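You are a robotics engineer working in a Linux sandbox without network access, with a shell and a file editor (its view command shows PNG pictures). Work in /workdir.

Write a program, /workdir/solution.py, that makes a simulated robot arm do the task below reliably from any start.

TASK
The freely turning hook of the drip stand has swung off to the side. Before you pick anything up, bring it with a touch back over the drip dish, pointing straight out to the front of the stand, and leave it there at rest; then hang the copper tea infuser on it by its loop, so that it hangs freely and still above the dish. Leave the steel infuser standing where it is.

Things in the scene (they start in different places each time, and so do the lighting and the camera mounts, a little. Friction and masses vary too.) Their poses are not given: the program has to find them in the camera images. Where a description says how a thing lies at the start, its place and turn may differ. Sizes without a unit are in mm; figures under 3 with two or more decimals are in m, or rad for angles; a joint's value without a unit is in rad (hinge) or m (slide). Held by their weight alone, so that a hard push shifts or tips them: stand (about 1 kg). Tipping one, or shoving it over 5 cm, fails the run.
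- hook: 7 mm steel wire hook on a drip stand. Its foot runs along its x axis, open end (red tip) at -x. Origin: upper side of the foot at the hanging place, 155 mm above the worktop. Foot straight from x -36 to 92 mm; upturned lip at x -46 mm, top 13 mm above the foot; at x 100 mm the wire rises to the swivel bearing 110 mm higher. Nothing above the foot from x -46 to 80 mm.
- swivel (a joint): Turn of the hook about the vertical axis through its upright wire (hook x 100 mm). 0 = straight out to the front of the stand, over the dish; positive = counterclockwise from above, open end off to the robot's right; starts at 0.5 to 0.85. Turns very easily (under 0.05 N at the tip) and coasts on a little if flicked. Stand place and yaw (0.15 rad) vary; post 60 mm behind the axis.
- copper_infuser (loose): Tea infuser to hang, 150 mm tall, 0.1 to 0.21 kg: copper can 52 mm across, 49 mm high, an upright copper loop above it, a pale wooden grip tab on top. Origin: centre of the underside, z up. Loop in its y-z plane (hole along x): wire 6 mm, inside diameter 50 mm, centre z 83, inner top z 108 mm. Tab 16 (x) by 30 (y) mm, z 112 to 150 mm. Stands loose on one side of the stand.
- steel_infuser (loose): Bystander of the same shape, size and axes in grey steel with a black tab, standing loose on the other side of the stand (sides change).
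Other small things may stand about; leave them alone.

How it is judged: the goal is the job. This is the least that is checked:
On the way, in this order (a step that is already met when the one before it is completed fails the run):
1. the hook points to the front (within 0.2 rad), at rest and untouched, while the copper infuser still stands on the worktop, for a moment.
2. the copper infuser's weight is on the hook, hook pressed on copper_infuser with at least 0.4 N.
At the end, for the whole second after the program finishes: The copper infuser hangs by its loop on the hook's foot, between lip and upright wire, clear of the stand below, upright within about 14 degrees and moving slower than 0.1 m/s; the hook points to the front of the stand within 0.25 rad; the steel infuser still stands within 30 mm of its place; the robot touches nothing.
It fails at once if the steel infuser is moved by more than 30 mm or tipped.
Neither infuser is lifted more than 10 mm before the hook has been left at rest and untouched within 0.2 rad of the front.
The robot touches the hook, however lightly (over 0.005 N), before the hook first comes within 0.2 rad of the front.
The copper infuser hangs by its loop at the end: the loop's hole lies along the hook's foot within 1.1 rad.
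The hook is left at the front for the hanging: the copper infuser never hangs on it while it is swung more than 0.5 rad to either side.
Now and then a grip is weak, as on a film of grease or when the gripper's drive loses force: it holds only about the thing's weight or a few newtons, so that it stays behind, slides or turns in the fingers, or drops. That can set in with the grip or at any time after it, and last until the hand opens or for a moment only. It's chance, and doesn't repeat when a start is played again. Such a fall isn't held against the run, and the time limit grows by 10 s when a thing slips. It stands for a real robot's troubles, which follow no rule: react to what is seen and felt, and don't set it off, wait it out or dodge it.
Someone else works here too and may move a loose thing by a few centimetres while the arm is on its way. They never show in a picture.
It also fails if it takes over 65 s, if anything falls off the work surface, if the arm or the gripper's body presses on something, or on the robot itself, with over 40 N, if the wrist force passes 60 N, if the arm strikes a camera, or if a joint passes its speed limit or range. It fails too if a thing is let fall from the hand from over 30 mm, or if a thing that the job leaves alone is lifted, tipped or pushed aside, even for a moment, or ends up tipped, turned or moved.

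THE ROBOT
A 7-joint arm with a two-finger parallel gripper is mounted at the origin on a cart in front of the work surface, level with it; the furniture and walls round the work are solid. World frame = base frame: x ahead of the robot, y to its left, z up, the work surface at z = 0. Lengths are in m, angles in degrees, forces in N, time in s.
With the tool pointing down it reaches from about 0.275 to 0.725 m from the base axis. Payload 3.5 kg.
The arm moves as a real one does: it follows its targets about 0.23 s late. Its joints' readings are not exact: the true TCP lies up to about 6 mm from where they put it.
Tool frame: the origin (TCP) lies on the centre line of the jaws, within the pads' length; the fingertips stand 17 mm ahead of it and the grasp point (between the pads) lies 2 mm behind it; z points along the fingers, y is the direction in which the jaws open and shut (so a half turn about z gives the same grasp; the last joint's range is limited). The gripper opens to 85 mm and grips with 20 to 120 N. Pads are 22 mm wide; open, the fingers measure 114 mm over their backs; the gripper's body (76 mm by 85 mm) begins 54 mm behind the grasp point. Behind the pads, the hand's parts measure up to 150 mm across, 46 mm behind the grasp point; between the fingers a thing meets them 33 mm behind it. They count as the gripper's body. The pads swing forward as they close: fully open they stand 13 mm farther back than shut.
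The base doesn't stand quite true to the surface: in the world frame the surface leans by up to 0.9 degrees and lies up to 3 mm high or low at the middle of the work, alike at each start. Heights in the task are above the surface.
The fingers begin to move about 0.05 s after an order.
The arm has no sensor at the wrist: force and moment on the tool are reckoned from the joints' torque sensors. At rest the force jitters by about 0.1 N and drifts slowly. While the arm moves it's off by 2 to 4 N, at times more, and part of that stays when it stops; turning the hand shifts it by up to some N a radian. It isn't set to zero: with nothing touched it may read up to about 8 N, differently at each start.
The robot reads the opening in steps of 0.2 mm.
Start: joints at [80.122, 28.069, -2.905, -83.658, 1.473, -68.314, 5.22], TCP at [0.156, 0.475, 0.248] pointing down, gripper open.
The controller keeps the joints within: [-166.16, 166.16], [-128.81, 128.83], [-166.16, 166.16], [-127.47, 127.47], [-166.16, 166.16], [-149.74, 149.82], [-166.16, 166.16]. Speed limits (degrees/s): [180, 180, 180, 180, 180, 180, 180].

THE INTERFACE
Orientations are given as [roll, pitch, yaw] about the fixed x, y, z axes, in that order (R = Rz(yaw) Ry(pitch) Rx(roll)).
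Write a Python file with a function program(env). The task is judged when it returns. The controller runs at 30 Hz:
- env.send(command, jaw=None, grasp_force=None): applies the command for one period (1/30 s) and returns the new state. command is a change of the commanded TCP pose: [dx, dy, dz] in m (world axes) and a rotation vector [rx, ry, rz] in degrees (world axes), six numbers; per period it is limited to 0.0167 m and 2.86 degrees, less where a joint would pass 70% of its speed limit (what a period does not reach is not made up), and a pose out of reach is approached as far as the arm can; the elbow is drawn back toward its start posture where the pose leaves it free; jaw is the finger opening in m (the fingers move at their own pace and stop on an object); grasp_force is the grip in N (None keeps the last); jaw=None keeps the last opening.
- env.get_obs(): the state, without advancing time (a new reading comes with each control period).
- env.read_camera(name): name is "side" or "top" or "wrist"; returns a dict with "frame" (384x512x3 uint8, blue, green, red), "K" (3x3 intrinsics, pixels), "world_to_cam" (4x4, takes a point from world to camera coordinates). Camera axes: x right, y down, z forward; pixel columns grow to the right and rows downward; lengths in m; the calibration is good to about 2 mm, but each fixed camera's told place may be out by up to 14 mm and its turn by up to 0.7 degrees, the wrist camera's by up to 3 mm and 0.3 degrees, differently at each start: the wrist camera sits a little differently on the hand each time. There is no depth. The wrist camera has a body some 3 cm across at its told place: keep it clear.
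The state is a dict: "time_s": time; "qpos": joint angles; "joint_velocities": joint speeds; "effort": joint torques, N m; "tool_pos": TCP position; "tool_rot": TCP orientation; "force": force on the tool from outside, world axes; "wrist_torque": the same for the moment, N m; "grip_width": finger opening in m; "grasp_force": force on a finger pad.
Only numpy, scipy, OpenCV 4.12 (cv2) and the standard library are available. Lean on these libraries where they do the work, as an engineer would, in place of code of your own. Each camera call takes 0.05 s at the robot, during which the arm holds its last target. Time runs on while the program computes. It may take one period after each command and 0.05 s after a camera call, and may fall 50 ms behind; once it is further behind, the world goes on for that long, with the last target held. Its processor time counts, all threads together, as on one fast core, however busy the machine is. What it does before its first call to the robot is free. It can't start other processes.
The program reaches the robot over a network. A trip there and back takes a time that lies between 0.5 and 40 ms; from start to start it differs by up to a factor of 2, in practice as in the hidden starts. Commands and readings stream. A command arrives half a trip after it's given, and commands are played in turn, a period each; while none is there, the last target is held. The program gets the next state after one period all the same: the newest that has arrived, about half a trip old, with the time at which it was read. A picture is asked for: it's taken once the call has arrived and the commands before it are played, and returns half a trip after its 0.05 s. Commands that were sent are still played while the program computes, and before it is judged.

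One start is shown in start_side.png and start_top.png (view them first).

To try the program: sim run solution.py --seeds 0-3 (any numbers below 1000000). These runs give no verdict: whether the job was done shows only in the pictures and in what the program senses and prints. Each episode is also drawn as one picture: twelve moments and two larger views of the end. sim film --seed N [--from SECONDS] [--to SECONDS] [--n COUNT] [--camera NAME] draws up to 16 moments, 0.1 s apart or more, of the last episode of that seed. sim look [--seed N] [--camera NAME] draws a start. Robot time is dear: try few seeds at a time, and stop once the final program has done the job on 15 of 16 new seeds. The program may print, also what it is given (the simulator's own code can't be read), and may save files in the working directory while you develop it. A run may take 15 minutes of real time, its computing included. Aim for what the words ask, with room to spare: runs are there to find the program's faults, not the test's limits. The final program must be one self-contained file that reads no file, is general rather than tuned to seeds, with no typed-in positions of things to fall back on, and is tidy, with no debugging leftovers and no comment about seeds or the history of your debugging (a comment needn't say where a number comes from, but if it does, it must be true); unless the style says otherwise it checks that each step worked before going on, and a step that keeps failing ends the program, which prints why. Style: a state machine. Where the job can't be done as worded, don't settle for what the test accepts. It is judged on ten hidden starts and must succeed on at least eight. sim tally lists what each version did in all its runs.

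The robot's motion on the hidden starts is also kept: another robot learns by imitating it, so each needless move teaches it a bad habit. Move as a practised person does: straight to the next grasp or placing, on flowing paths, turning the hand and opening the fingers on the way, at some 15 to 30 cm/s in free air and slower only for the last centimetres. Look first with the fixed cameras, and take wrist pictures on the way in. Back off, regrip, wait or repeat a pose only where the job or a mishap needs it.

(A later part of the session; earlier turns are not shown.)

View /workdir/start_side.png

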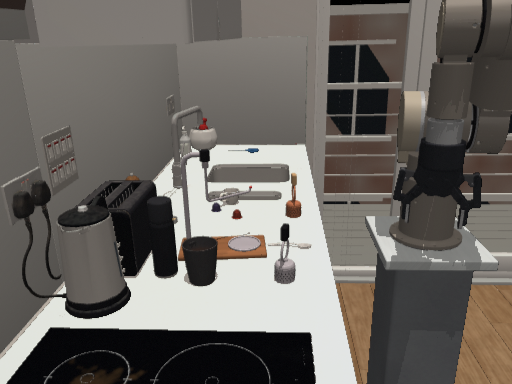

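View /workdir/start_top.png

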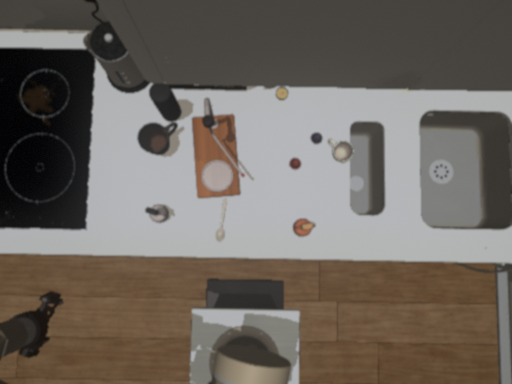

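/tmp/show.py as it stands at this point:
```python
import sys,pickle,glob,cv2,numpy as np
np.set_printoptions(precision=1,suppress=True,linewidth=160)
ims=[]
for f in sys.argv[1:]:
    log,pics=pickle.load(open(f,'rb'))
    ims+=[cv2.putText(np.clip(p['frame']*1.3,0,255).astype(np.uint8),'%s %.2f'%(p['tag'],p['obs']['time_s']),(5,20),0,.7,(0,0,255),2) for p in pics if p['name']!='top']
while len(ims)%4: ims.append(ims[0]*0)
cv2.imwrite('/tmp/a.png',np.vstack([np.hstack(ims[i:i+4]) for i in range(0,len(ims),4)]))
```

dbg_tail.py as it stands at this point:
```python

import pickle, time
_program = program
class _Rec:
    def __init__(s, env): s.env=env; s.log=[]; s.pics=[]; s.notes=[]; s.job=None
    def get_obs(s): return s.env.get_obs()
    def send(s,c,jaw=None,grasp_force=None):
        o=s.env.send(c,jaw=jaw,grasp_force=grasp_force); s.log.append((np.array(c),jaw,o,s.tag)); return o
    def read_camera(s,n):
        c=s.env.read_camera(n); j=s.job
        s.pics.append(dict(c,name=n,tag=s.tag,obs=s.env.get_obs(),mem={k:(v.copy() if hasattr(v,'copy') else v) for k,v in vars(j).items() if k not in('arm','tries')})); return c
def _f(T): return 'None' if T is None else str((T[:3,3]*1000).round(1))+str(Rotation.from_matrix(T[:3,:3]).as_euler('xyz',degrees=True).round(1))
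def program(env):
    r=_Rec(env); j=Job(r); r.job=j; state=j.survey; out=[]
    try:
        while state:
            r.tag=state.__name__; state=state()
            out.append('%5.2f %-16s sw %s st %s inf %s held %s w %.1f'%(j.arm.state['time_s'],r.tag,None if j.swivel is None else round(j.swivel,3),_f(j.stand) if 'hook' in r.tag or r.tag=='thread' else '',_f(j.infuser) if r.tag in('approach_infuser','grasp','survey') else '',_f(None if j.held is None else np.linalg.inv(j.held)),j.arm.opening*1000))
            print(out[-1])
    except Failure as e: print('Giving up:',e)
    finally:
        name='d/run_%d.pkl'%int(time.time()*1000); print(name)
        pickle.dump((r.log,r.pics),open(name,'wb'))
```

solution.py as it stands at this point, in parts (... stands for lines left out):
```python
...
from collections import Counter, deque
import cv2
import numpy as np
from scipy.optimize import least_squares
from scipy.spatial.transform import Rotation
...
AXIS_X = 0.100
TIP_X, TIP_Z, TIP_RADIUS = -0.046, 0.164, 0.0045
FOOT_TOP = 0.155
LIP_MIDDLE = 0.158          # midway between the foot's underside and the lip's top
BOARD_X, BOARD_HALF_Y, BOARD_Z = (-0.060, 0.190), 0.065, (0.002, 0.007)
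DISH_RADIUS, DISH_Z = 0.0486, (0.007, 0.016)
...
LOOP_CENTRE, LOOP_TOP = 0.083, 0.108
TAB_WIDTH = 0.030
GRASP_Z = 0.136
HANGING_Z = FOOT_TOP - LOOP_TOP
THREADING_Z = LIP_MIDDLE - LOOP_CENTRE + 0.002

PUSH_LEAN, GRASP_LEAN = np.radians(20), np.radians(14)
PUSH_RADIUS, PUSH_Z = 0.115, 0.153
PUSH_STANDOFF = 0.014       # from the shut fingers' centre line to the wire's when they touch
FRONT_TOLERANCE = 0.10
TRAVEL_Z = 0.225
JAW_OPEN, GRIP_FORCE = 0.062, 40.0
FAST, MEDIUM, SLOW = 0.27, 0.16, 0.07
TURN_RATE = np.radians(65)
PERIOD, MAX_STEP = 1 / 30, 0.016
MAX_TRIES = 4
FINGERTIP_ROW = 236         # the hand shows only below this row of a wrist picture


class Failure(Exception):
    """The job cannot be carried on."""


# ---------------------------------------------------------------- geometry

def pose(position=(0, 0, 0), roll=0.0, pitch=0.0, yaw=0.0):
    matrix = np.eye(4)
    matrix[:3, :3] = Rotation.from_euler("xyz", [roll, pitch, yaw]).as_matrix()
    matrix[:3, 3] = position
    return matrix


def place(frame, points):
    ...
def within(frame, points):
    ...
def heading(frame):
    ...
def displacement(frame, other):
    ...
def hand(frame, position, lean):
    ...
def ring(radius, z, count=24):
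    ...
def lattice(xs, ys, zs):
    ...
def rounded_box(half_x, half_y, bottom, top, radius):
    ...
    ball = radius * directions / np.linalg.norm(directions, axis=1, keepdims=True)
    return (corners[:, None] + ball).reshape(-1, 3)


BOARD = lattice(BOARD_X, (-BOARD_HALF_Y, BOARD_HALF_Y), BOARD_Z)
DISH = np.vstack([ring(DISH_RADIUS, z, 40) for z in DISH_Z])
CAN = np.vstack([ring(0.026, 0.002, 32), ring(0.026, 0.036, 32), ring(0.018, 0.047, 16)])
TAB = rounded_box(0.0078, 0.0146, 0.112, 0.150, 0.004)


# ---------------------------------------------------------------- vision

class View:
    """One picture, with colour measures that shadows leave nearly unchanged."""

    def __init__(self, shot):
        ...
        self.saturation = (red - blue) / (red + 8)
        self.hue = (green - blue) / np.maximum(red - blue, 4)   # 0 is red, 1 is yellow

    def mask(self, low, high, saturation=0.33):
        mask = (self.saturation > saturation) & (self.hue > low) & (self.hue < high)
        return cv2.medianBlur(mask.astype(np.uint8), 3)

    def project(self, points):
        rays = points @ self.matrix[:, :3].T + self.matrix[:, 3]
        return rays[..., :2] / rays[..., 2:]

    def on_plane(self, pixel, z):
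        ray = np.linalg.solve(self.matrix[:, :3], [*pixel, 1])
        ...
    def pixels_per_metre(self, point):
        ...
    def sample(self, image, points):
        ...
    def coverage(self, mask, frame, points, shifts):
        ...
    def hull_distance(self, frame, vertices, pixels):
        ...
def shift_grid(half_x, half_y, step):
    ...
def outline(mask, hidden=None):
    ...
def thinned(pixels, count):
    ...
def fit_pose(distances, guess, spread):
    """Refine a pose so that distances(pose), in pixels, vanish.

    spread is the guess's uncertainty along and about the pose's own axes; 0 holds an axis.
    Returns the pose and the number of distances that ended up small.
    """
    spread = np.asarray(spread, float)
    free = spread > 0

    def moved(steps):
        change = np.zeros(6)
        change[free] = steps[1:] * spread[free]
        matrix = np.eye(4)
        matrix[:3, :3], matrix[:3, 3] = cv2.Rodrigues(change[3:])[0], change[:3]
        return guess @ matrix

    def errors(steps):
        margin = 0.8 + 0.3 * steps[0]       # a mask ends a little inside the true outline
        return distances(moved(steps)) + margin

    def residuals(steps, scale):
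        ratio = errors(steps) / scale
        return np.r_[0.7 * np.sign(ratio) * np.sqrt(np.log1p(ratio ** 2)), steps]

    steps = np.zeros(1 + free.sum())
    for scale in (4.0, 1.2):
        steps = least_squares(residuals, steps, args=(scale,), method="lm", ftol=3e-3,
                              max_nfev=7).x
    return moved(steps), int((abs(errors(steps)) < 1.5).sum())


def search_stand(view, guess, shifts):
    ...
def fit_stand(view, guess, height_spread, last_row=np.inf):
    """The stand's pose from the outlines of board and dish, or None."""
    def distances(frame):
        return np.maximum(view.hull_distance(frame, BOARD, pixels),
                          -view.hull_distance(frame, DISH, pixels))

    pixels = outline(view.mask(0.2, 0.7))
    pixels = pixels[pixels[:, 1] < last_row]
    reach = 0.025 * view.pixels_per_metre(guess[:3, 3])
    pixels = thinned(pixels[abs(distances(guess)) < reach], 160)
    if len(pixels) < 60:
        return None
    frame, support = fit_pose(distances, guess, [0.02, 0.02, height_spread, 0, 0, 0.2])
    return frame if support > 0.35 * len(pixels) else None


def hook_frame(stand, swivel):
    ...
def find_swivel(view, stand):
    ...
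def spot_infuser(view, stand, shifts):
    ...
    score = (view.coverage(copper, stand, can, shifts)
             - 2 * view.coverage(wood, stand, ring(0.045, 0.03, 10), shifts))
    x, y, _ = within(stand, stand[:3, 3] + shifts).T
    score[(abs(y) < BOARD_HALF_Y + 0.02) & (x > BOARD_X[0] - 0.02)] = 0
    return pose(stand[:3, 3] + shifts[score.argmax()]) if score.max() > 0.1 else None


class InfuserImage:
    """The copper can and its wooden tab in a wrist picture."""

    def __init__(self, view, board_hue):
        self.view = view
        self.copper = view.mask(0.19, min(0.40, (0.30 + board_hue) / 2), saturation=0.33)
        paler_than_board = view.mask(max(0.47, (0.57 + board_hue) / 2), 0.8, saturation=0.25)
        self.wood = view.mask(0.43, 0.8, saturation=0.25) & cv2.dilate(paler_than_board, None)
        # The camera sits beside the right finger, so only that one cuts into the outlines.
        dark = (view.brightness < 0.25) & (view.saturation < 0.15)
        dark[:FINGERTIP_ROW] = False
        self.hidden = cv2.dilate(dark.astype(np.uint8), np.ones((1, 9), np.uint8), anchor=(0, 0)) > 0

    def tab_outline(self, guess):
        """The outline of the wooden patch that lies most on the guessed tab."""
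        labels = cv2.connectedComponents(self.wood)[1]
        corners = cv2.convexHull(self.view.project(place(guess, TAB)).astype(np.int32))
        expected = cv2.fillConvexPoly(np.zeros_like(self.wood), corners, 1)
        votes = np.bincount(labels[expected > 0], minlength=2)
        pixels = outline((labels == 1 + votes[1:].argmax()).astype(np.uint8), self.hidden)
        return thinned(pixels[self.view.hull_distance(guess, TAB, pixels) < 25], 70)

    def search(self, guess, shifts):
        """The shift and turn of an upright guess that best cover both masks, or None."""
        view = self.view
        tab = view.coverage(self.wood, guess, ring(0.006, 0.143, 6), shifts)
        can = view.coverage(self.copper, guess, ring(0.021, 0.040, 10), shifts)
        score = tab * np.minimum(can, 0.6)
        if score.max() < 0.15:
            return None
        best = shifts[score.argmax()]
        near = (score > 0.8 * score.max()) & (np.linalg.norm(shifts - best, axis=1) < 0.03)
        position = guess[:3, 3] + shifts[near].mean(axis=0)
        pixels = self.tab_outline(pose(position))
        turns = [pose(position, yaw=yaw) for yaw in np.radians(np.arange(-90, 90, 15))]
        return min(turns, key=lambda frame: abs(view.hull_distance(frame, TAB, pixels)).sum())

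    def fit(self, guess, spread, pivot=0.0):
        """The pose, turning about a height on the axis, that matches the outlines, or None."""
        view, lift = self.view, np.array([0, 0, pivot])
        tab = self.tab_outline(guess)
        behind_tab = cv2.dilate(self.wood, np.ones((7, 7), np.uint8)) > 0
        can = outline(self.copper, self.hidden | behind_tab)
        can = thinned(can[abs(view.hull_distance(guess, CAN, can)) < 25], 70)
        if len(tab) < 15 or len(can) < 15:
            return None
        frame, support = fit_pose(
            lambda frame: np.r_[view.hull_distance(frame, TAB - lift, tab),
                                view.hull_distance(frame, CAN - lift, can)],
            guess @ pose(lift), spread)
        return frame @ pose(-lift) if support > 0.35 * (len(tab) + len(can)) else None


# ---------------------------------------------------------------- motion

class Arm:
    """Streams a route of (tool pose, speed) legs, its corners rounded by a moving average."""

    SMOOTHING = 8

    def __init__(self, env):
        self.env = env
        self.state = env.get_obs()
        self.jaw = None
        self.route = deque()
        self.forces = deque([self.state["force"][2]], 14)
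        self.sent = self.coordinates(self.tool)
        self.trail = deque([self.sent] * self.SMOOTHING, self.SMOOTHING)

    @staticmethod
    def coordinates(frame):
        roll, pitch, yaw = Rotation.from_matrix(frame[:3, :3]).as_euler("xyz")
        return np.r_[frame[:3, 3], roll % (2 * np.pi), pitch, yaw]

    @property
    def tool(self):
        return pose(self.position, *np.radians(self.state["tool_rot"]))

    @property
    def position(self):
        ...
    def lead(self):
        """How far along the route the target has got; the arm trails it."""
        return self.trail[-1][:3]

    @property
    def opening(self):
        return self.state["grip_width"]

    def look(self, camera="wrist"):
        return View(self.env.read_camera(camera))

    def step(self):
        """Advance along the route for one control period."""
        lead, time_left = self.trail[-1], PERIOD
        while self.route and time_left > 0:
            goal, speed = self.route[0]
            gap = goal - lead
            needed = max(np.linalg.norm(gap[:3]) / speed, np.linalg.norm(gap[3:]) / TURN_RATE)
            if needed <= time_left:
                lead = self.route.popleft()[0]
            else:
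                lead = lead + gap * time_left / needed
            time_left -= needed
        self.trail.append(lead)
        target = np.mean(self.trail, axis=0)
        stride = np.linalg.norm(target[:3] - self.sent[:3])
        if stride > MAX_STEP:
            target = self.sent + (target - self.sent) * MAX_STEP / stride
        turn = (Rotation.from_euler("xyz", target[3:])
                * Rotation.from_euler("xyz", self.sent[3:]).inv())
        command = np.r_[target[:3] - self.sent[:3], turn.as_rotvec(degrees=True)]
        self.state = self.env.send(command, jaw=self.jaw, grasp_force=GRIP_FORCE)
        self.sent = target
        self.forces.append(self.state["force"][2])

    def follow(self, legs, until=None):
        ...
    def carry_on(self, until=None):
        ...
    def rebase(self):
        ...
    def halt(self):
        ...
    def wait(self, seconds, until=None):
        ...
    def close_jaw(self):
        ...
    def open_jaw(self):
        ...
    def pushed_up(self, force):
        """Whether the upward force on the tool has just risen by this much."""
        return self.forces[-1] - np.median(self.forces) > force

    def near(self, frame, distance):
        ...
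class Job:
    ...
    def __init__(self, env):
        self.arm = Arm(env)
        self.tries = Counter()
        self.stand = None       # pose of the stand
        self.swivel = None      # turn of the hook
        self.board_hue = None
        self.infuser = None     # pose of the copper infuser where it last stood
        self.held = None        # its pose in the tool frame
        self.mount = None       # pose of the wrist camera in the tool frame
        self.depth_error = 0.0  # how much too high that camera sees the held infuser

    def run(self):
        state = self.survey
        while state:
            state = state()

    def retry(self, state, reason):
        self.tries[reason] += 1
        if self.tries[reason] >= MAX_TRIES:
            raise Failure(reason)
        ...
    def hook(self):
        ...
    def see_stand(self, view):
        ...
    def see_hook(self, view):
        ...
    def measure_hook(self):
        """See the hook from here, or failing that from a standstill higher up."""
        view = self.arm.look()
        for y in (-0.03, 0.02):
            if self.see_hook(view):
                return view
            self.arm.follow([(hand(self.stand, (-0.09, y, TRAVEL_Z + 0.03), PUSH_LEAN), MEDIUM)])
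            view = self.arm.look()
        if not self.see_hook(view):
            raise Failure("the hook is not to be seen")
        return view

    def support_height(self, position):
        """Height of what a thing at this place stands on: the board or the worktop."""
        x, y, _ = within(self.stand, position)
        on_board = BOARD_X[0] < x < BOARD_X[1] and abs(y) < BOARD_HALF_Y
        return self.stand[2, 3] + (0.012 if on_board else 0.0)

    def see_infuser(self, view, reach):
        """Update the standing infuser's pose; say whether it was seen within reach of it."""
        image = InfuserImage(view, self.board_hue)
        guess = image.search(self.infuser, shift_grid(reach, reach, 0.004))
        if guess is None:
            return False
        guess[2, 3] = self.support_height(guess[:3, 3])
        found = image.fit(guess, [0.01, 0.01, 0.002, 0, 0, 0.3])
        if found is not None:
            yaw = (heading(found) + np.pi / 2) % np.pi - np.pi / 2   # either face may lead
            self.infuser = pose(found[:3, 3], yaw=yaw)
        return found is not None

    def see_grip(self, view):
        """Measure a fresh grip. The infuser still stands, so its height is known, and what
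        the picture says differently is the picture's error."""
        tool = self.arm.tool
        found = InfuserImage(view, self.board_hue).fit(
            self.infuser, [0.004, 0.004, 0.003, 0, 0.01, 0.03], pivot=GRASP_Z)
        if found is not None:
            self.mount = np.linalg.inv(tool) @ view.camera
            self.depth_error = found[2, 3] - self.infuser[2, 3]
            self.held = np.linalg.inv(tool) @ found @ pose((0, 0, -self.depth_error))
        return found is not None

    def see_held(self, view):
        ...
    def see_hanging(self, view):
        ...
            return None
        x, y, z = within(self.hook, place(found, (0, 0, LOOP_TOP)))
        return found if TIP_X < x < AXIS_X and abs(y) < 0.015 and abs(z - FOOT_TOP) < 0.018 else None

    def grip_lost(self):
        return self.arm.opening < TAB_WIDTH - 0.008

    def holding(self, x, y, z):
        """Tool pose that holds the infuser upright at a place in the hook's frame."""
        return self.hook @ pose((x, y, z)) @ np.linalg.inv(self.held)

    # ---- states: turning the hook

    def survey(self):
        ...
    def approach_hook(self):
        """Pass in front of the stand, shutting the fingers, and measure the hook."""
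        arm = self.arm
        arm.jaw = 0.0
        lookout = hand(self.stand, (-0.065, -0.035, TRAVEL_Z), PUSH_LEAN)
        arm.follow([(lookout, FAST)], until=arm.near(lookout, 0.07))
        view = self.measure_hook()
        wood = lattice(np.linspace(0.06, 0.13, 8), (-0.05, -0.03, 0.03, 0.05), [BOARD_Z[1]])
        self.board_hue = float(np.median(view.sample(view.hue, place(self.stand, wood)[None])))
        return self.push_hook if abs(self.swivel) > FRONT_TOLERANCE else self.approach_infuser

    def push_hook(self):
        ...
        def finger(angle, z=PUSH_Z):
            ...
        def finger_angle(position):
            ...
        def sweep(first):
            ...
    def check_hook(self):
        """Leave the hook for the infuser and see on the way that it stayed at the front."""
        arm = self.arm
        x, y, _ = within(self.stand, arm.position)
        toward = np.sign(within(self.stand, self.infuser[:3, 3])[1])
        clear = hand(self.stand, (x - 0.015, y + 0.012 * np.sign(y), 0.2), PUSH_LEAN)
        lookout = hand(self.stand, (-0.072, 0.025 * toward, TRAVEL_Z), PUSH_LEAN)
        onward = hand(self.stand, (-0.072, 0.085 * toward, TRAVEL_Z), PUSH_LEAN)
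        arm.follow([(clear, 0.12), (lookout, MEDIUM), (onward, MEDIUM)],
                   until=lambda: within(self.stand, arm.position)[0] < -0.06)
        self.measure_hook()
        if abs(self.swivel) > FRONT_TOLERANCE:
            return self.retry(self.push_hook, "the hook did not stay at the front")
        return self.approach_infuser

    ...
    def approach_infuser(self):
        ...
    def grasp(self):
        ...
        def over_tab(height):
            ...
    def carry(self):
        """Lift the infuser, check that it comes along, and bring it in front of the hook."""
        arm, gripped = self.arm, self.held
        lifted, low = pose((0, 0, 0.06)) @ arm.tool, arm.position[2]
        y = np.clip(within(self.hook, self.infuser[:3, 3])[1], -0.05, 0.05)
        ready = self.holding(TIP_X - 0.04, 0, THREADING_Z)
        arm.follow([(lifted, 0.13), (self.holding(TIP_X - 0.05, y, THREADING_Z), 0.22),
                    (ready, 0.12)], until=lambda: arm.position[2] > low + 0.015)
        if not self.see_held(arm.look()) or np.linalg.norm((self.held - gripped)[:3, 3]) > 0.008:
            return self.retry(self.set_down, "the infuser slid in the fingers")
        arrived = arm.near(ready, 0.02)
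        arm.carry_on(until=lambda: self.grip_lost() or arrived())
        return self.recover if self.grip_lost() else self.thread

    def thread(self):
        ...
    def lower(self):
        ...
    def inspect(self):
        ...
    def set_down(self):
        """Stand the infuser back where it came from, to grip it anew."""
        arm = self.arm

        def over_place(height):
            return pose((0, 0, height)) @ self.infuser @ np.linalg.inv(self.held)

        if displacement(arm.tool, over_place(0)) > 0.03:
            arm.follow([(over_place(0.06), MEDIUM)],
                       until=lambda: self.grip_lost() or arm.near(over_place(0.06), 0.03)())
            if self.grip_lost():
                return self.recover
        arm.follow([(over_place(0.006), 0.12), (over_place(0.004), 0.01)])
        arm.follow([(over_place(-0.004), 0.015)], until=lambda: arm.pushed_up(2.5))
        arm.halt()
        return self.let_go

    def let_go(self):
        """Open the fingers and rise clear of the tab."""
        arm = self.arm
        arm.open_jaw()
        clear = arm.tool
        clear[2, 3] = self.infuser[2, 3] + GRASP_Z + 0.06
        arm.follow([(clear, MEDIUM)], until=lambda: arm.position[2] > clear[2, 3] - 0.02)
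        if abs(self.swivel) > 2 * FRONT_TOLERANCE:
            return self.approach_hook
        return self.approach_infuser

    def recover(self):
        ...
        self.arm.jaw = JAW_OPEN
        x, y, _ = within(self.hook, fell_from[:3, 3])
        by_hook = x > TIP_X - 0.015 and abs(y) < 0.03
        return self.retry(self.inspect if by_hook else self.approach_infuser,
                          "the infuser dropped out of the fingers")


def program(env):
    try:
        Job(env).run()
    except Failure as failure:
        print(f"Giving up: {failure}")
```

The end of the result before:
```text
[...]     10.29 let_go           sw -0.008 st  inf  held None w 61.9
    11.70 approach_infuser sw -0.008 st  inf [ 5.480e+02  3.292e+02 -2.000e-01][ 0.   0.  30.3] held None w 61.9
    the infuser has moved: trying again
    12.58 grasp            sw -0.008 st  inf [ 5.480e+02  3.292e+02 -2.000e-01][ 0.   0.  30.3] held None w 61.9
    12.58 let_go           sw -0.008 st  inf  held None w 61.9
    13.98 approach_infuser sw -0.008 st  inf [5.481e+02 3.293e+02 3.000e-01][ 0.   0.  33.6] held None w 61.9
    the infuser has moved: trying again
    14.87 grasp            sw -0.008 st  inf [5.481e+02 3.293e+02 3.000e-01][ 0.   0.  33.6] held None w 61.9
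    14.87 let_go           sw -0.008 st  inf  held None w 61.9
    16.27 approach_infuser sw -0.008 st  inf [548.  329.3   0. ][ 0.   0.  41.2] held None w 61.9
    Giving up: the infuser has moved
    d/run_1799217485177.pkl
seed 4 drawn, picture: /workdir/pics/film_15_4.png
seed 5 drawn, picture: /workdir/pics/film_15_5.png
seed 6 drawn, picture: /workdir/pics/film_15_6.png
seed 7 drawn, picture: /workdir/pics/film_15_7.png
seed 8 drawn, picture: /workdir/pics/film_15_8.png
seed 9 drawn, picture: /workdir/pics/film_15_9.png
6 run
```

```bash
cd /workdir; python3 - <<'E'
import pickle,numpy as np,cv2,sys
np.set_printoptions(precision=2,suppress=True)
from solution import *
log,pics=pickle.load(open('d/run_1799217384307.pkl','rb'))
for c,j,o,t in log:
    if o['time_s']>9.2: print(round(o['time_s'],2),t,o['tool_pos']*1000,o['force'],c[:3]*1000,round(o['grip_width']*1000,1),round(o['grasp_force'],1))
rows=[]
for f in('d/run_1799217561790.pkl','d/run_1799217485177.pkl'):
    log,pics=pickle.load(open(f,'rb'))
    for p in [p for p in pics if p['tag'] in('approach_infuser','grasp')][:2]:
        v=View(p);I=InfuserImage(v,p['mem']['board_hue']);print(p['mem']['board_hue'])
        cm=lambda a:cv2.applyColorMap(np.clip(a*255,0,255).astype(np.uint8),cv2.COLORMAP_TURBO)
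        rows.append(np.hstack([p['frame'],cm(v.saturation),cm(v.hue*(v.saturation>.2)),np.dstack([I.hidden,I.wood,I.copper]).astype(np.uint8)*255]))
bar=cv2.applyColorMap(np.tile((np.arange(2048)//8).astype(np.uint8),(20,1)),cv2.COLORMAP_TURBO)
for k in range(10): cv2.putText(bar,str(k/10),(int(k*204.8),15),0,.5,(255,255,255))
cv2.imwrite('/tmp/a.png',np.vstack(rows+[bar]))
E
```

View /tmp/a.png

```text
9.23 grasp [481.36 110.5  137.41] [ 0.04 -6.49  2.36] [0. 0. 0.] 29.4 39.9
9.27 grasp [481.44 110.63 137.43] [-0.4  -6.75  1.32] [0. 0. 0.] 29.4 39.8
9.3 grasp [481.34 110.6  137.43] [-0.63 -6.71  0.81] [0. 0. 0.] 29.4 39.8
9.38 carry [481.21 110.67 137.44] [-0.87 -6.88 -0.36] [-0.    0.01  0.54] 29.4 39.8
9.42 carry [481.17 110.7  137.45] [-0.85 -6.89 -0.46] [-0.    0.02  1.08] 29.4 39.7
9.45 carry [481.12 110.74 137.43] [-1.05 -6.57 -0.61] [-0.01  0.03  1.62] 29.7 12.8
9.48 carry [481.17 110.78 137.55] [-0.97 -6.62 -0.03] [-0.01  0.03  2.17] 29.9 7.8
9.52 carry [481.35 110.8  137.85] [-1.49 -6.85 -0.1 ] [-0.01  0.04  2.71] 29.9 6.9
9.55 carry [481.52 110.77 138.33] [-1.07 -6.25 -0.42] [-0.01  0.05  3.25] 29.9 6.6
9.58 carry [481.35 110.66 139.  ] [-0.4  -5.69 -0.6 ] [-0.01  0.06  3.79] 29.9 6.5
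9.62 carry [480.75 110.44 139.86] [-0.12 -5.16 -0.17] [-0.01  0.07  4.33] 29.9 6.3
9.65 carry [480.01 110.11 141.07] [-1.02 -6.48 -0.14] [-0.01  0.07  4.33] 29.9 6.0
9.68 carry [479.71 109.97 142.89] [-0.91 -7.63 -0.26] [-0.01  0.07  4.33] 29.9 5.7
9.72 carry [479.77 110.18 145.4 ] [-1.58 -8.35 -0.97] [-0.01  0.07  4.33] 29.9 5.3
9.75 carry [480.01 110.52 148.53] [-1.78 -7.73 -0.48] [-0.01  0.07  4.33] 29.9 4.8
9.78 carry [480.45 110.79 152.2 ] [-1.08 -7.41 -1.76] [-0.01  0.07  4.33] 29.9 4.2
9.82 carry [480.9 110.9 156.2] [-0.07 -7.69 -0.07] [-0.05 -0.17  4.23] 29.9 3.6
9.9 set_down [481.52 111.13 166.57] [-0.24 -7.96  0.29] [-0.05 -0.16  3.19] 28.1 0.6
9.93 set_down [481.77 111.31 170.62] [ 0.35 -6.94  0.76] [-0.06 -0.15  2.15] 22.7 0.0
9.97 set_down [482.04 111.47 174.23] [ 0.49 -6.76  1.46] [-0.06 -0.13  1.11] 17.3 0.0
10.0 set_down [482.08 111.53 177.2 ] [ 0.2  -6.34  1.15] [-0.06 -0.12  0.07] 12.0 0.0
10.03 set_down [481.95 111.49 179.76] [ 0.4  -6.38  0.76] [-0.07 -0.11 -0.97] 6.6 0.0
10.07 set_down [481.8  111.4  182.06] [ 0.72 -6.98  1.04] [-0.07 -0.09 -2.01] 1.5 0.0
10.1 set_down [481.73 111.3  184.01] [-0.92 -6.39  0.72] [-0.08 -0.08 -3.05] 0.2 0.0
10.13 set_down [481.74 111.21 185.45] [-0.58 -6.11  0.34] [-0.05  0.17 -4.  ] 0.0 0.0
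10.17 set_down [481.81 111.07 186.26] [-0.47 -6.36 -0.05] [-0.05  0.17 -4.  ] 0.0 0.0
10.2 set_down [481.8  110.88 186.41] [-1.06 -6.91 -0.65] [-0.04  0.15 -3.6 ] 0.0 0.0
10.23 set_down [481.99 110.91 186.12] [-0.82 -6.32 -0.82] [-0.04  0.13 -3.14] 0.0 0.0
10.27 set_down [482.5  111.11 185.45] [-0.72 -6.25  0.67] [-0.03  0.11 -2.68] 0.0 0.0
10.3 set_down [482.92 111.28 183.95] [-0.31 -6.7   1.96] [-0.02  0.09 -2.22] 0.0 0.0
10.33 set_down [482.87 111.33 181.33] [ 0.25 -7.8   1.59] [-0.02  0.07 -1.77] 0.0 0.0
10.37 set_down [482.31 111.25 178.04] [-0.26 -7.28  1.17] [-0.01  0.05 -1.31] 0.0 0.0
10.4 set_down [481.67 111.12 174.73] [-0.98 -6.91  1.03] [-0.01  0.02 -0.81] 0.0 0.0
10.43 set_down [481.15 111.06 171.66] [-0.31 -6.    1.33] [-0.    0.   -0.31] 0.0 0.0
10.47 set_down [480.72 111.05 168.86] [-0.84 -5.69  1.36] [ 0.    0.   -0.21] 0.0 0.0
10.5 set_down [480.47 111.04 166.52] [-1.53 -5.34  5.41] [ 0.    0.   -0.17] 0.0 2.7
10.53 set_down [482.   111.04 166.21] [-3.84 -5.98 27.47] [ 0.    0.   -0.13] -0.0 13.1
10.57 set_down [483.19 111.02 166.3 ] [-6.38 -6.15 35.74] [ 0.    0.   -0.09] -0.0 17.4
10.6 set_down [484.25 110.99 166.27] [-7.35 -6.27 44.32] [ 0.    0.   -0.05] -0.0 21.9
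10.63 set_down [485.32 111.15 166.39] [-6.26 -6.59 47.12] [ 0.    0.   -0.01] -0.0 23.0
10.67 set_down [485.82 111.19 166.39] [-7.19 -6.68 50.96] [0. 0. 0.] -0.0 24.8
10.7 set_down [486.32 111.33 166.41] [-7.28 -7.14 54.3 ] [0. 0. 0.] -0.0 26.5
10.73 set_down [486.71 111.46 166.41] [-7.85 -7.39 57.36] [0. 0. 0.] -0.0 28.1
10.77 set_down [486.96 111.49 166.42] [-8.13 -7.45 58.69] [0. 0. 0.] -0.0 28.6
10.8 set_down [487.21 111.5  166.43] [-8.45 -7.34 60.34] [0. 0. 0.] -0.0 29.4
10.83 set_down [487.43 111.52 166.43] [-8.31 -6.95 61.8 ] [0. 0. 0.] -0.0 30.1
0.4373757839202881
0.4373757839202881
0.45602303743362427
0.45602303743362427
```

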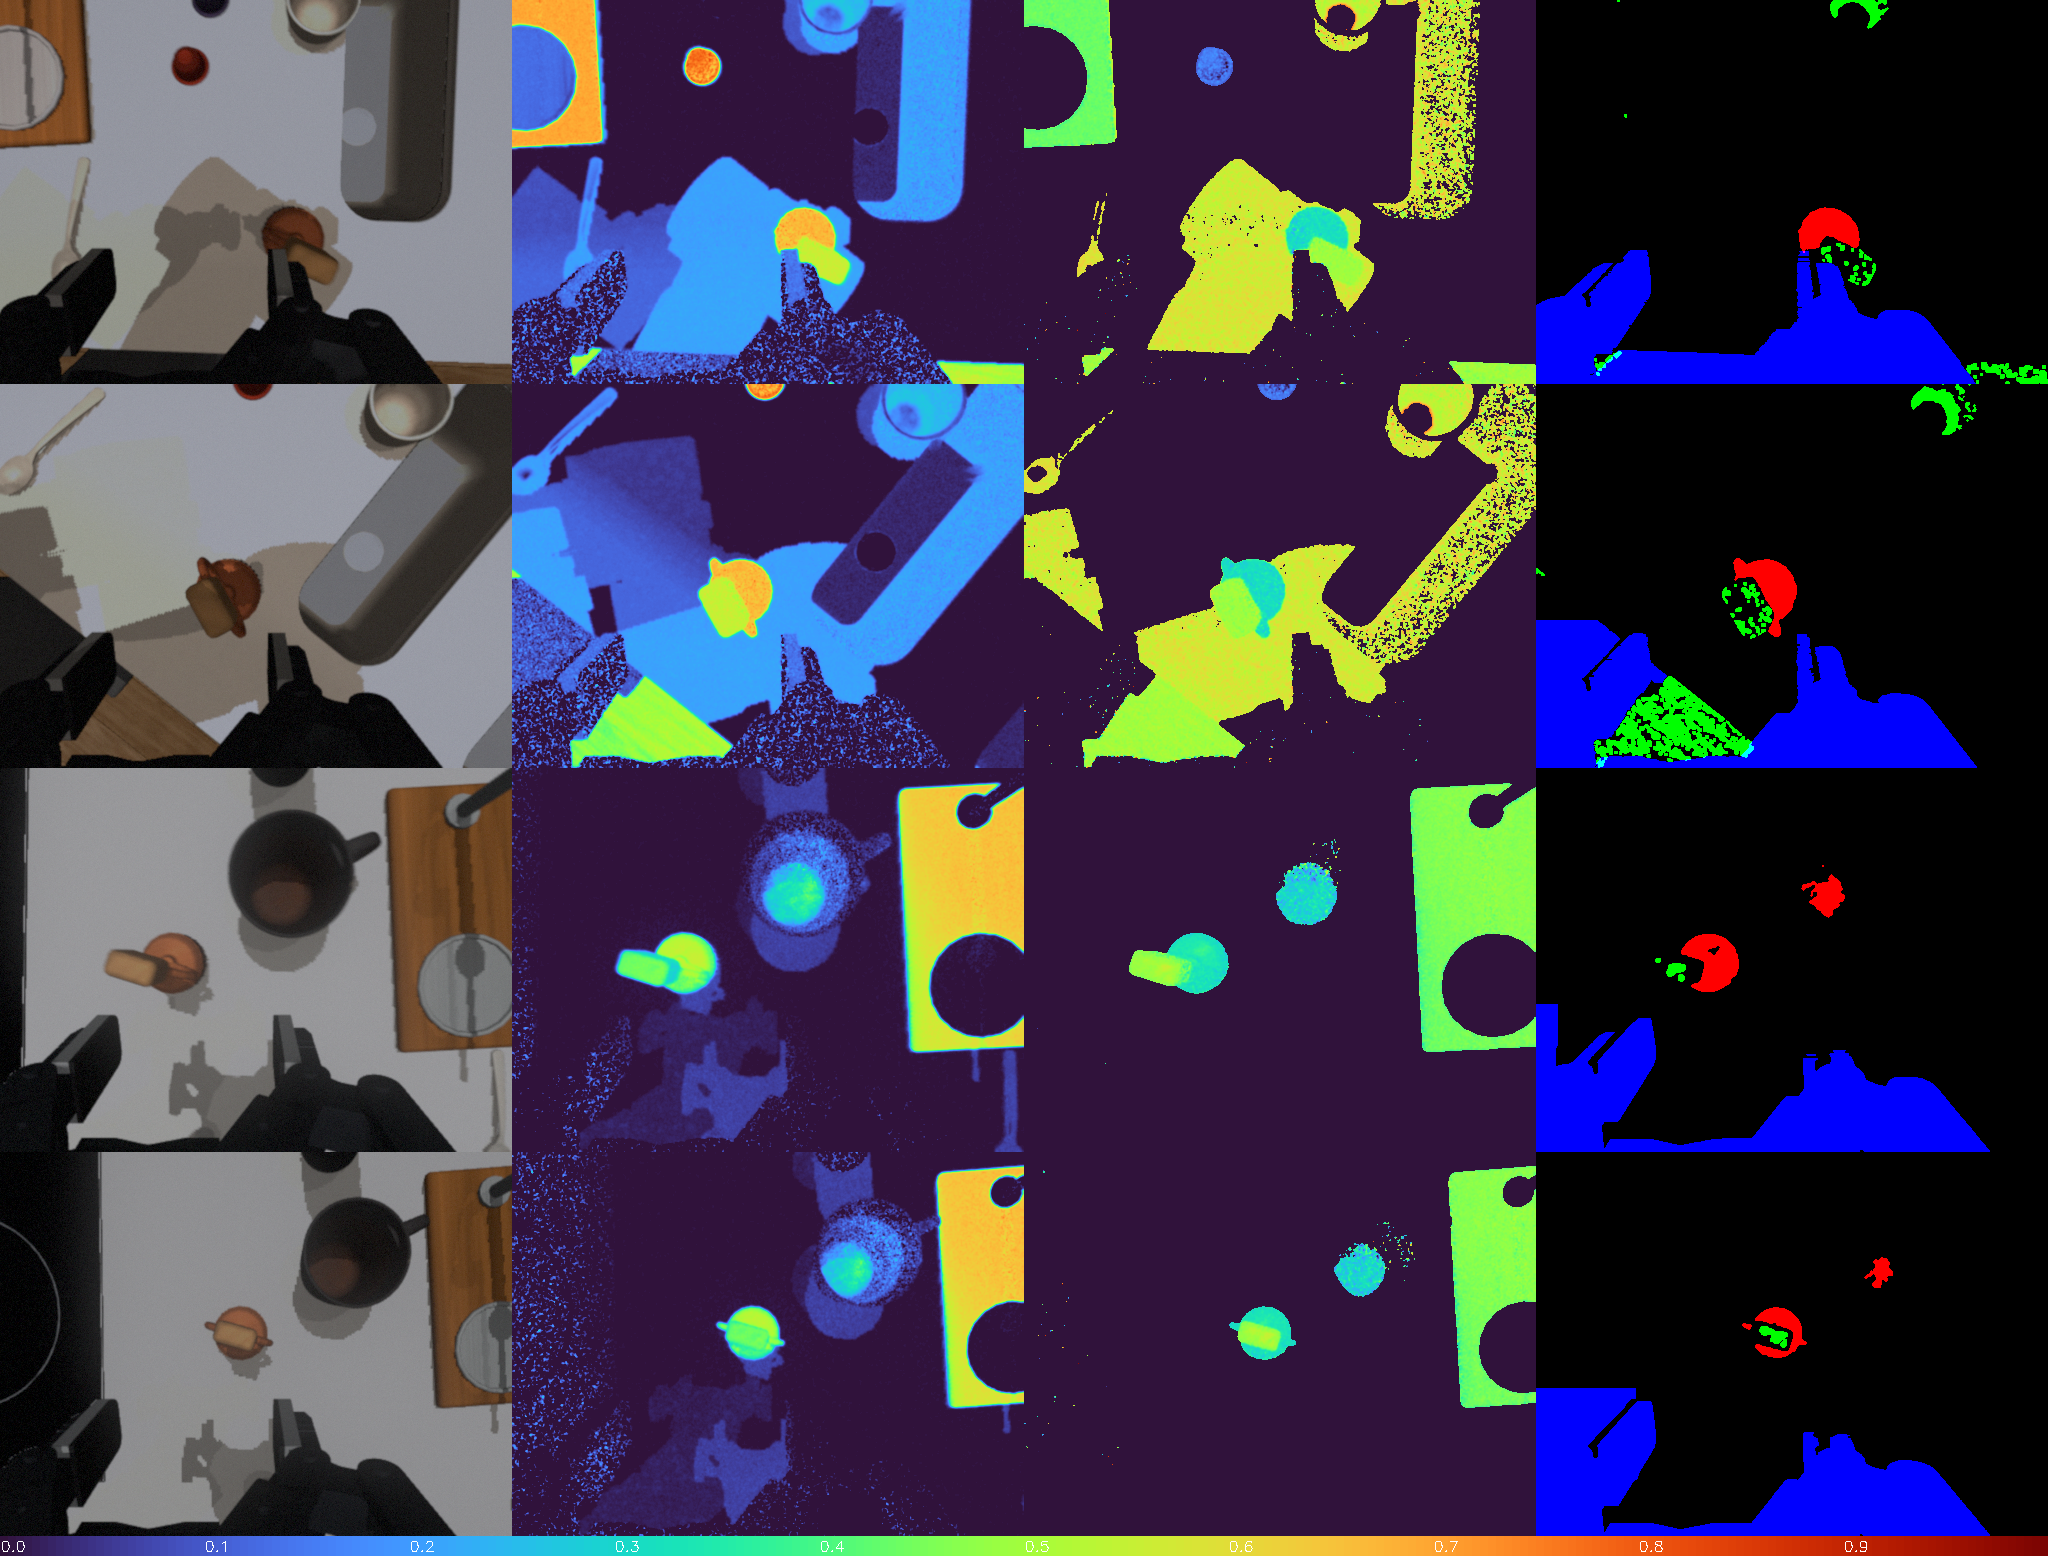

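```bash
cd /workdir; python3 - <<'E'
s=open('solution.py').read()
def rep(a,b):
    global s
    assert a in s,a
    s=s.replace(a,b)
a=s.index("class InfuserImage");b=s.index("# ---------------------------------------------------------------- motion")
s=s[:a]+'''class InfuserImage:
    """The copper can and its wooden tab in a wrist picture.

    Tints differ from start to start, so tab, can and board are told apart by the colours
    they have in this very picture.
    """

    def __init__(self, view, stand):
        self.view = view
        self.over_board = view.region(stand, BOARD * 1.05)
        board = self.over_board & (view.mask(0.2, 0.7) > 0)
        self.board_colour = view.colour(board) if board.sum() > 3000 else None
        self.copper = view.mask(0.19, 0.39)
        if self.board_colour is not None:
            self.copper[self.over_board & (view.hue > (0.30 + self.board_colour[0]) / 2)] = 0
        self.any_wood = view.mask(0.40, 0.8, saturation=0.3)
        # The camera sits beside the right finger, so only that one cuts into the outlines.
        dark = (view.brightness < 0.25) & (view.saturation < 0.25)
        dark[:FINGERTIP_ROW] = False
        self.hidden = cv2.dilate(dark.astype(np.uint8), np.ones((1, 9)), anchor=(0, 0)) > 0

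    def tab_mask(self, guess):
        """The patch that has the colour found at the guessed tab, or None."""
        view = self.view
        core = view.region(guess, TAB_CORE) & (self.any_wood > 0)
        if core.sum() < 10:
            return None
        hue, saturation = view.colour(core)
        mask = view.mask((0.31 + hue) / 2, 0.8, saturation=0.66 * saturation)
        if self.board_colour is not None:
            board_hue, board_saturation = self.board_colour
            mask[self.over_board & (np.hypot(view.hue - board_hue, view.saturation - board_saturation)
                                    < np.hypot(view.hue - hue, view.saturation - saturation))] = 0
        mask = cv2.morphologyEx(mask, cv2.MORPH_OPEN, np.ones((5, 5)))
        labels = cv2.connectedComponents(mask)[1]
        votes = np.bincount(labels[core], minlength=2)[1:]
        return (labels == 1 + votes.argmax()).astype(np.uint8) if votes.any() else None

    def search(self, guess, shifts):
        """The shift of an upright guess that best covers a can with a tab on it, or None."""
        view = self.view
        can = (view.coverage(self.copper, guess, ring(0.021, 0.036, 12), shifts)
               - view.coverage(self.copper, guess, ring(0.034, 0.036, 12), shifts))
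        score = can * view.coverage(self.any_wood, guess, ring(0.005, 0.146, 6), shifts)
        if score.max() < 0.2:
            return None
        near = np.linalg.norm(shifts - shifts[score.argmax()], axis=1) < 0.02
        return pose(shifts[near & (score > 0.8 * score.max())].mean(axis=0)) @ guess

    def fit(self, guess, spread, pivot=0.0, any_turn=False):
        """The pose, turning about a height on the axis, that matches the outlines, or None."""
        view, lift = self.view, np.array([0, 0, pivot])
        mask = self.tab_mask(guess)
        if mask is None:
            return None
        tab = outline(mask, self.hidden)
        tab = thinned(tab[view.hull_distance(guess, TAB, tab) < 25], 70)
        can = outline(self.copper, self.hidden | (cv2.dilate(mask, np.ones((7, 7))) > 0))
        can = thinned(can[abs(view.hull_distance(guess, CAN, can)) < 25], 70)
        if len(tab) < 15 or len(can) < 10:
            return None
        if any_turn:
            guess = min((guess @ pose(yaw=yaw) for yaw in np.radians(np.arange(-90, 90, 15))),
                        key=lambda frame: abs(view.hull_distance(frame, TAB, tab)).sum())
        frame, small = fit_pose(
            lambda frame: np.r_[view.hull_distance(frame, TAB - lift, tab),
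                                view.hull_distance(frame, CAN - lift, can)],
            guess @ pose(lift), spread)
        matched = small[:len(tab)].mean() > 0.5 and small[len(tab):].mean() > 0.2
        return frame @ pose(-lift) if matched else None


'''+s[b:]
rep("Returns the pose and the number of distances that ended up small.","Returns the pose and which of the distances ended up small.")
rep("int((abs(errors(steps)) < 1.5).sum())","abs(errors(steps)) < 1.5")
rep("frame, support = fit_pose(distances","frame, small = fit_pose(distances")
rep("support > 0.35 * len(pixels)","small.mean() > 0.35")
rep("0.112, 0.150, 0.004)\n","0.112, 0.150, 0.004)\nTAB_CORE = lattice((-0.005, 0.005), (-0.006, 0.006), (0.135, 0.150))\n")
rep('''    def project(self''','''    def colour(self, where):
        return np.median(self.hue[where]), np.median(self.saturation[where])

    def region(self, frame, vertices):
        """The pixels that a convex body covers."""
        corners = cv2.convexHull(self.project(place(frame, vertices)).astype(np.int32))
        return cv2.fillConvexPoly(np.zeros(self.hue.shape, np.uint8), corners, 1) > 0

    def project(self''')
s=s.replace("InfuserImage(view, self.board_hue)","InfuserImage(view, self.stand)")
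rep("        self.board_hue = None\n","")
rep('''        view = self.measure_hook()
        wood = lattice(np.linspace(0.06, 0.13, 8), (-0.05, -0.03, 0.03, 0.05), [BOARD_Z[1]])
        self.board_hue = float(np.median(view.sample(view.hue, place(self.stand, wood)[None])))
''','''        self.measure_hook()
''')
a=s.index("        view = self.arm.look()\n        for y in");b=s.index("    def support_height")
s=s[:a]+'''        lookouts = [-0.03, 0.02]
        while not self.see_hook(self.arm.look()):
            if not lookouts:
                raise Failure("the hook is not to be seen")
            position = (-0.09, lookouts.pop(0), TRAVEL_Z + 0.03)
            self.arm.follow([(hand(self.stand, position, PUSH_LEAN), MEDIUM)])

'''+s[b:]
rep("[0.01, 0.01, 0.002, 0, 0, 0.3])","[0.01, 0.01, 0.002, 0, 0, 0.3], any_turn=True)")
# guards
rep('''class Failure(Exception):
    """The job cannot be carried on."""
''','''class Failure(Exception):
    """The job cannot be carried on."""


class Collision(Exception):
    """The hand has met something hard that it should not have."""
''')
rep('''deque([self.state["force"][2]], 14)''','''deque([self.state["force"]], 14)''')
rep('''        self.forces.append(self.state["force"][2])
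''','''        self.forces.append(self.state["force"])
        if self.guarded and np.linalg.norm(self.force_change) > COLLISION_FORCE:
            raise Collision
''')
rep("        self.jaw = None\n","        self.jaw = None\n        self.guarded = True\n")
rep('''    def look(self''','''    @property
    def force_change(self):
        """The force on the tool, less its level over the last half second."""
        return self.forces[-1] - np.median(self.forces, axis=0)

    def look(self''')
rep("return self.forces[-1] - np.median(self.forces) > force","return self.force_change[2] > force")
rep("FAST, MEDIUM","COLLISION_FORCE = 24.0\nFAST, MEDIUM")
rep('''            state = state()

    def retry''','''            try:
                state = state()
            except Collision:
                state = self.back_off

    def retry''')
rep('''    def holding(self''','''    def grip_weak(self):
        return self.arm.state["grasp_force"] < 0.4 * GRIP_FORCE

    def holding(self''')
rep('''                    (ready, 0.12)], until=lambda: arm.position[2] > low + 0.015)
        if not self.see_held(arm.look()) or np.linalg.norm((self.held - gripped)[:3, 3]) > 0.008:
            return self.retry(self.set_down, "the infuser slid in the fingers")
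''','''                    (ready, 0.12)], until=lambda: arm.position[2] > low + 0.013 or self.grip_weak())
        if self.grip_weak():
            return self.retry(self.set_down, "the grip is weak")
        if not self.see_held(arm.look()) or np.linalg.norm((self.held - gripped)[:3, 3]) > 0.007:
            return self.retry(self.set_down, "the infuser slid in the fingers")
''')
a=s.index("        if displacement(arm.tool, over_place(0))");b=s.index("    def let_go")
s=s[:a]+'''        def height():
            return (arm.tool @ self.held - self.infuser)[2, 3]

        if displacement(arm.tool, over_place(0)) > 0.03:
            above = over_place(0.06)
            x, y, _ = within(self.hook, (arm.tool @ self.held)[:3, 3])
            off_hook = [(self.holding(along, y, THREADING_Z), SLOW) for along in (x, TIP_X - 0.04)]
            arm.follow((off_hook if abs(y) < 0.04 else []) + [(above, MEDIUM)],
                       until=lambda: self.grip_lost() or arm.near(above, 0.03)())
            if self.grip_lost():
                return self.recover
        else:
            arm.halt()
        if height() > 0.005:
            arm.follow([(over_place(0.008), SLOW), (over_place(-0.002), 0.02)],
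                       until=lambda: self.grip_lost() or height() < 0.001 or arm.pushed_up(5))
            arm.halt()
        return self.let_go

'''+s[b:]
rep('''

def program(env)''','''
    def back_off(self):
        """Give way to an unexpected contact, then take the step up again."""
        arm = self.arm
        push = arm.force_change
        arm.halt()
        arm.guarded = False
        arm.follow([(pose(0.012 * push / np.linalg.norm(push)) @ arm.tool, MEDIUM)])
        arm.guarded = True
        carrying = self.held is not None and arm.jaw == 0 and not self.grip_lost()
        return self.retry(self.set_down if carrying else self.let_go, "the hand ran into something")


def program(env)''')
open('solution.py','w').write(s)
s=open('dbg_tail.py').read()
s=s.replace("r.tag=state.__name__; state=state()","r.tag=state.__name__\n            try: state=state()\n            except Collision: state=j.back_off")
s=s.replace("import pickle, time","import pickle, time\nnp.set_printoptions(suppress=True)")
open('dbg_tail.py','w').write(s)
E
cat > /tmp/replay.py <<'E'
import sys;sys.path.insert(0,'/workdir')
import pickle,glob,time
import solution
from solution import *
np.set_printoptions(suppress=True,precision=2)
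def f(T): return 'None' if T is None else str((T[:3,3]*1000).round(1))+str(Rotation.from_matrix(T[:3,:3]).as_euler('xyz',degrees=True).round(1))
last=[None]
fp=solution.fit_pose
def spy(*a):
    r=fp(*a);last[0]=r[1];return r
solution.fit_pose=spy
def q():
    s=last[0];last[0]=None
    return '' if s is None else '%.2f %.2f'%(s[:len(s)//3].mean(),s[-len(s)//3:].mean())
class E:
    def __init__(s,p): s.p=p
    def get_obs(s): return s.p['obs']
for fn in sys.argv[1:]:
    log,pics=pickle.load(open(fn,'rb'));print(fn)
    for i,p in enumerate(pics):
        if p['name']!='wrist': continue
        j=Job(E(p));vars(j).update(p['mem']);t=time.process_time();v=View(p);tag=p['tag']
        if tag=='grasp' and p['obs']['grip_width']<.04: r=(j.see_grip(v),round(j.depth_error*1000,1))
        elif tag in('approach_infuser','grasp'): r=(j.see_infuser(v,.07),f(j.infuser))
        elif tag in('carry','thread','lower'):
            h=j.held;r=[j.see_held(v),f(np.linalg.inv(h)@j.held),q()]
            for d in(pose((0,0,.022)),pose((0,0,.136),pitch=.2)@pose((0,0,-.136))):
                j.held=h@d;r+=[j.see_held(v),f(np.linalg.inv(h)@j.held)]
        elif tag=='inspect':
            a=j.see_hook(v);h=j.see_hanging(v);r=(a,f(None if h is None else np.linalg.inv(j.hook)@h))
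        else: continue
        print('  ',i,tag,*r,q(),round(time.process_time()-t,3))
E
python3 /tmp/replay.py d/run_*
```

```text
d/run_1799217362706.pkl
   6 approach_infuser True [ 493.  -154.4   -1.2][  0.    0.  -25.1] 0.82 0.48 0.106
   7 grasp True [ 493.  -154.7    2.2][  0.    0.  -23.3] 0.78 0.63 0.105
   8 grasp True [ 492.7 -154.9    1.4][  0.    0.  -24.4] 1.00 0.61 0.091
   9 grasp True [ 492.6 -154.9    1.5][  0.    0.  -23.4] 1.00 0.56 0.105
   10 grasp True -0.8 1.00 0.48 0.108
   11 carry True [ 1.  -0.  -0.6][-0.  -0.4  0. ] 1.00 0.57 True [ 1.  -0.  -0.5][-0.  -0.4  0. ] True [ 1.  -0.  -0.7][ 0.  -0.4  0. ] 1.00 0.44 0.277
   12 thread True [1.3 0.  0.1][-0.  -0.4 -0. ] 1.00 0.35 True [1.2 0.  0.2][-0.  -0.4 -0. ] True [ 1.4 -0.   0.1][-0.  -0.5  0. ] 1.00 0.42 0.27
   13 thread True [ 0.9  0.  -0.4][ 0.  -0.4 -0. ] 1.00 0.40 True [ 1.5 -0.  -0.3][ 0.  -0.6 -0. ] True [-0.1 -0.  -0.6][ 0.  0. -0.] 1.00 0.20 0.303
   14 lower True [-1.3 -0.  -0.6][-0.   0.5 -0. ] 1.00 0.41 True [-1.3 -0.  -0.6][-0.   0.5 -0. ] True [-1.5 -0.  -0.6][-0.   0.6 -0. ] 1.00 0.22 0.28
   15 inspect True None 0.51 0.24 0.172
   16 inspect True [ 8.8  4.2 33.9][ 0.7 -2.   2.3] 0.57 0.21 0.188
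   17 inspect True None 0.29 0.22 0.181
d/run_1799217364560.pkl
   6 approach_infuser True [ 448.  -219.4   -1.6][ 0.   0.  20.2] 0.58 0.88 0.132
   7 grasp True [ 447.7 -218.9    2.2][ 0.   0.  19.8] 0.93 0.76 0.105
   8 grasp True [ 447.6 -218.5    0.7][ 0.   0.  19.8] 1.00 0.70 0.126
   9 grasp True [ 447.4 -218.3   -0.1][ 0.   0.  20.7] 1.00 0.47 0.118
   10 grasp True 1.9 1.00 0.49 0.104
   11 carry True [-0.1  0.  -0.2][-0.   0.1 -0. ] 1.00 0.44 True [-0.1 -0.  -0.1][-0.   0.1 -0. ] True [-0.3 -0.  -0.4][-0.   0.2 -0. ] 1.00 0.30 0.243
   12 thread True [-0.   0.  -0.6][0. 0. 0.] 1.00 0.44 True [ 0.   0.  -0.5][0. 0. 0.] True [-0.4 -0.  -0.9][-0.   0.2  0. ] 1.00 0.27 0.255
   13 thread True [-0.3 -0.   0.4][ 0.   0.3 -0. ] 1.00 0.27 True [-0.4 -0.   0.4][ 0.   0.3 -0. ] False [-27.    0.    2.7][-0.  11.5  0. ] 1.00 0.06 0.311
   14 lower True [-0.1  0.  -0.5][0.  0.1 0. ] 1.00 0.36 True [-0.1  0.  -0.3][0.  0.2 0. ] True [-0.3  0.  -0.4][ 0.   0.2 -0. ] 1.00 0.09 0.3
   15 inspect True [ 5.  -1.6 35.8][-2.  -0.4  1.6] 0.50 0.33 0.174
   16 inspect True [ 4.1 -1.2 41.6][-1.2 -0.5  1.5] 0.58 0.51 0.222
   17 inspect True [ 5.4 -2.5 36.3][-2.3 -0.6  1.2] 0.55 0.49 0.183
d/run_1799217369250.pkl
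   6 approach_infuser True [493.9 212.4   0.7][ 0.   0.  -4.9] 0.66 0.38 0.174
   7 grasp True [493.8 212.    2.2][ 0.   0.  -4.8] 0.69 0.55 0.093
   8 grasp True [493.8 211.7   2.1][ 0.   0.  -5.4] 1.00 0.53 0.085
   9 grasp True [493.8 211.5   2. ][ 0.  0. -5.] 1.00 0.38 0.084
   10 grasp True -0.6 0.98 0.30 0.084
   11 carry True [-0.3  0.   0.9][ 0.   0.4 -0. ] 1.00 0.33 True [-0.4  0.   1. ][ 0.   0.4 -0. ] False [-27.   -0.    2.7][-0.  11.5 -0. ] 0.76 0.17 0.207
   12 thread True [-0.  -0.   0.2][ 0.   0.1 -0. ] 1.00 0.31 True [-0.2 -0.   0.1][ 0.   0.1 -0. ] False [-27.    0.    2.7][ 0.  11.5  0. ] 0.80 0.10 0.217
   13 thread True [-1.1 -0.  -0.1][-0.   0.4 -0. ] 0.98 0.32 False [ 0.  0. 22.][0. 0. 0.] False [-27.    0.    2.7][ 0.  11.5  0. ] 0.88 0.11 0.246
   14 lower True [-0.   0.  -0.5][ 0. -0. -0.] 0.98 0.31 False [-0.  0. 22.][ 0.  0. -0.] False [-27.    0.    2.7][ 0.  11.5 -0. ] 0.77 0.10 0.257
   15 inspect True [ 2.4 -2.3 47.6][-1.6  0.   0.3] 0.57 0.45 0.202
   16 inspect True None 0.39 0.32 0.16
   17 inspect True None 0.19 0.36 0.206
d/run_1799217384307.pkl
   6 approach_infuser True [481.3 109.6   0.3][ 0.  0. -8.] 0.60 0.91 0.153
   7 grasp True [481.8 109.6   2.8][  0.    0.  -12.1] 0.99 0.80 0.12
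   8 grasp True [481.7 109.5   2.4][  0.    0.  -11.8] 1.00 0.61 0.135
   9 grasp True [481.6 109.5   1.7][  0.    0.  -12.4] 1.00 0.59 0.141
   10 grasp True 0.6 1.00 0.48 0.091
   11 carry True [  0.    0.  -18.5][ 0. -0.  0.] 1.00 0.53 True [  0.    0.  -18.4][ 0. -0.  0.] True [ -0.    0.  -18.7][ 0.  -0.1  0. ] 1.00 0.37 0.231
d/run_1799217485177.pkl
   6 approach_infuser True [545.8 332.2  -1.4][  0.    0.  -15.1] 0.60 0.80 0.141
   7 approach_infuser True [545.5 329.4   1. ][  0.    0.  -15.6] 1.00 0.75 0.133
   8 approach_infuser True [545.5 329.3   1.2][  0.    0.  -15.9] 1.00 0.75 0.09
   9 grasp True [546.7 328.8   1. ][  0.   0. -16.] 1.00 0.59 0.079
   10 approach_infuser True [546.7 328.9   0.9][  0.   0. -16.] 1.00 0.58 0.089
   11 approach_infuser True [547.  329.7   0.9][  0.   0. -18.] 1.00 0.92 0.083
   12 grasp True [546.7 329.    1.1][  0.    0.  -16.3] 1.00 0.63 0.073
   13 approach_infuser True [546.7 329.    1. ][  0.    0.  -16.1] 1.00 0.61 0.084
   14 approach_infuser True [546.9 329.6   1.1][  0.    0.  -16.6] 0.99 0.89 0.091
   15 grasp True [546.8 329.    1.1][  0.    0.  -16.5] 1.00 0.59 0.075
   16 approach_infuser True [546.7 329.    0.8][  0.    0.  -16.3] 1.00 0.62 0.092
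   17 approach_infuser True [547.  329.7   1. ][  0.    0.  -16.7] 1.00 0.89 0.084
   18 grasp True [547.2 329.4   1.3][  0.    0.  -17.1] 1.00 0.75 0.096
d/run_1799217561790.pkl
   6 approach_infuser True [ 421.3 -267.7    0.9][  0.   0. -32.] 0.65 0.84 0.135
   7 grasp True [ 421.6 -266.5    3.5][  0.    0.  -22.9] 1.00 0.72 0.11
   8 approach_infuser True [ 421.6 -266.5    3.4][  0.    0.  -22.9] 1.00 0.63 0.119
   9 grasp True [ 421.6 -266.4    3.7][  0.   0. -23.] 1.00 0.60 0.104
   10 grasp True [ 421.3 -266.3    3.1][  0.    0.  -23.5] 1.00 0.40 0.085
   11 approach_infuser True [ 421.3 -266.3    3.6][  0.    0.  -22.7] 1.00 0.54 0.078
   12 approach_infuser False [ 422.5 -267.4    1. ][  0.    0.  -15.2] 0.65 0.51 0.088
   13 grasp True [ 422. -266.    6.][  0.    0.  -23.4] 1.00 0.81 0.094
   14 grasp True [ 421.8 -265.9    5.5][  0.    0.  -22.7] 1.00 0.65 0.089
   15 approach_infuser True [ 421.7 -265.8    5.2][  0.    0.  -22.8] 1.00 0.59 0.095
   16 grasp True [ 421.8 -265.7    5.2][  0.    0.  -22.8] 1.00 0.62 0.096
   17 grasp True [ 421.7 -265.7    4.8][  0.    0.  -22.8] 1.00 0.68 0.088
   18 grasp True [ 421.8 -265.3    4.4][  0.    0.  -23.3] 1.00 0.87 0.082
   19 grasp False 0.0 0.27 0.58 0.074
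   20 carry False [-0. -0.  0.][-0.  0.  0.] 0.28 0.51 True [  1.2  -0.  -15.9][-0.   0.1 -0. ] False [-27.   -0.    2.7][-0.  11.5 -0. ] 0.30 0.26 0.242
   21 approach_infuser True [ 422.5 -265.6    3. ][  0.    0.  -49.7] 0.64 0.50 0.092
   22 grasp False 2.8 0.09 0.58 0.089
   23 grasp True [ 422.7 -266.2    4.6][  0.    0.  -50.6] 1.00 0.62 0.078
   24 grasp True [ 422.5 -266.4    4.4][  0.    0.  -50.6] 1.00 0.66 0.07
```

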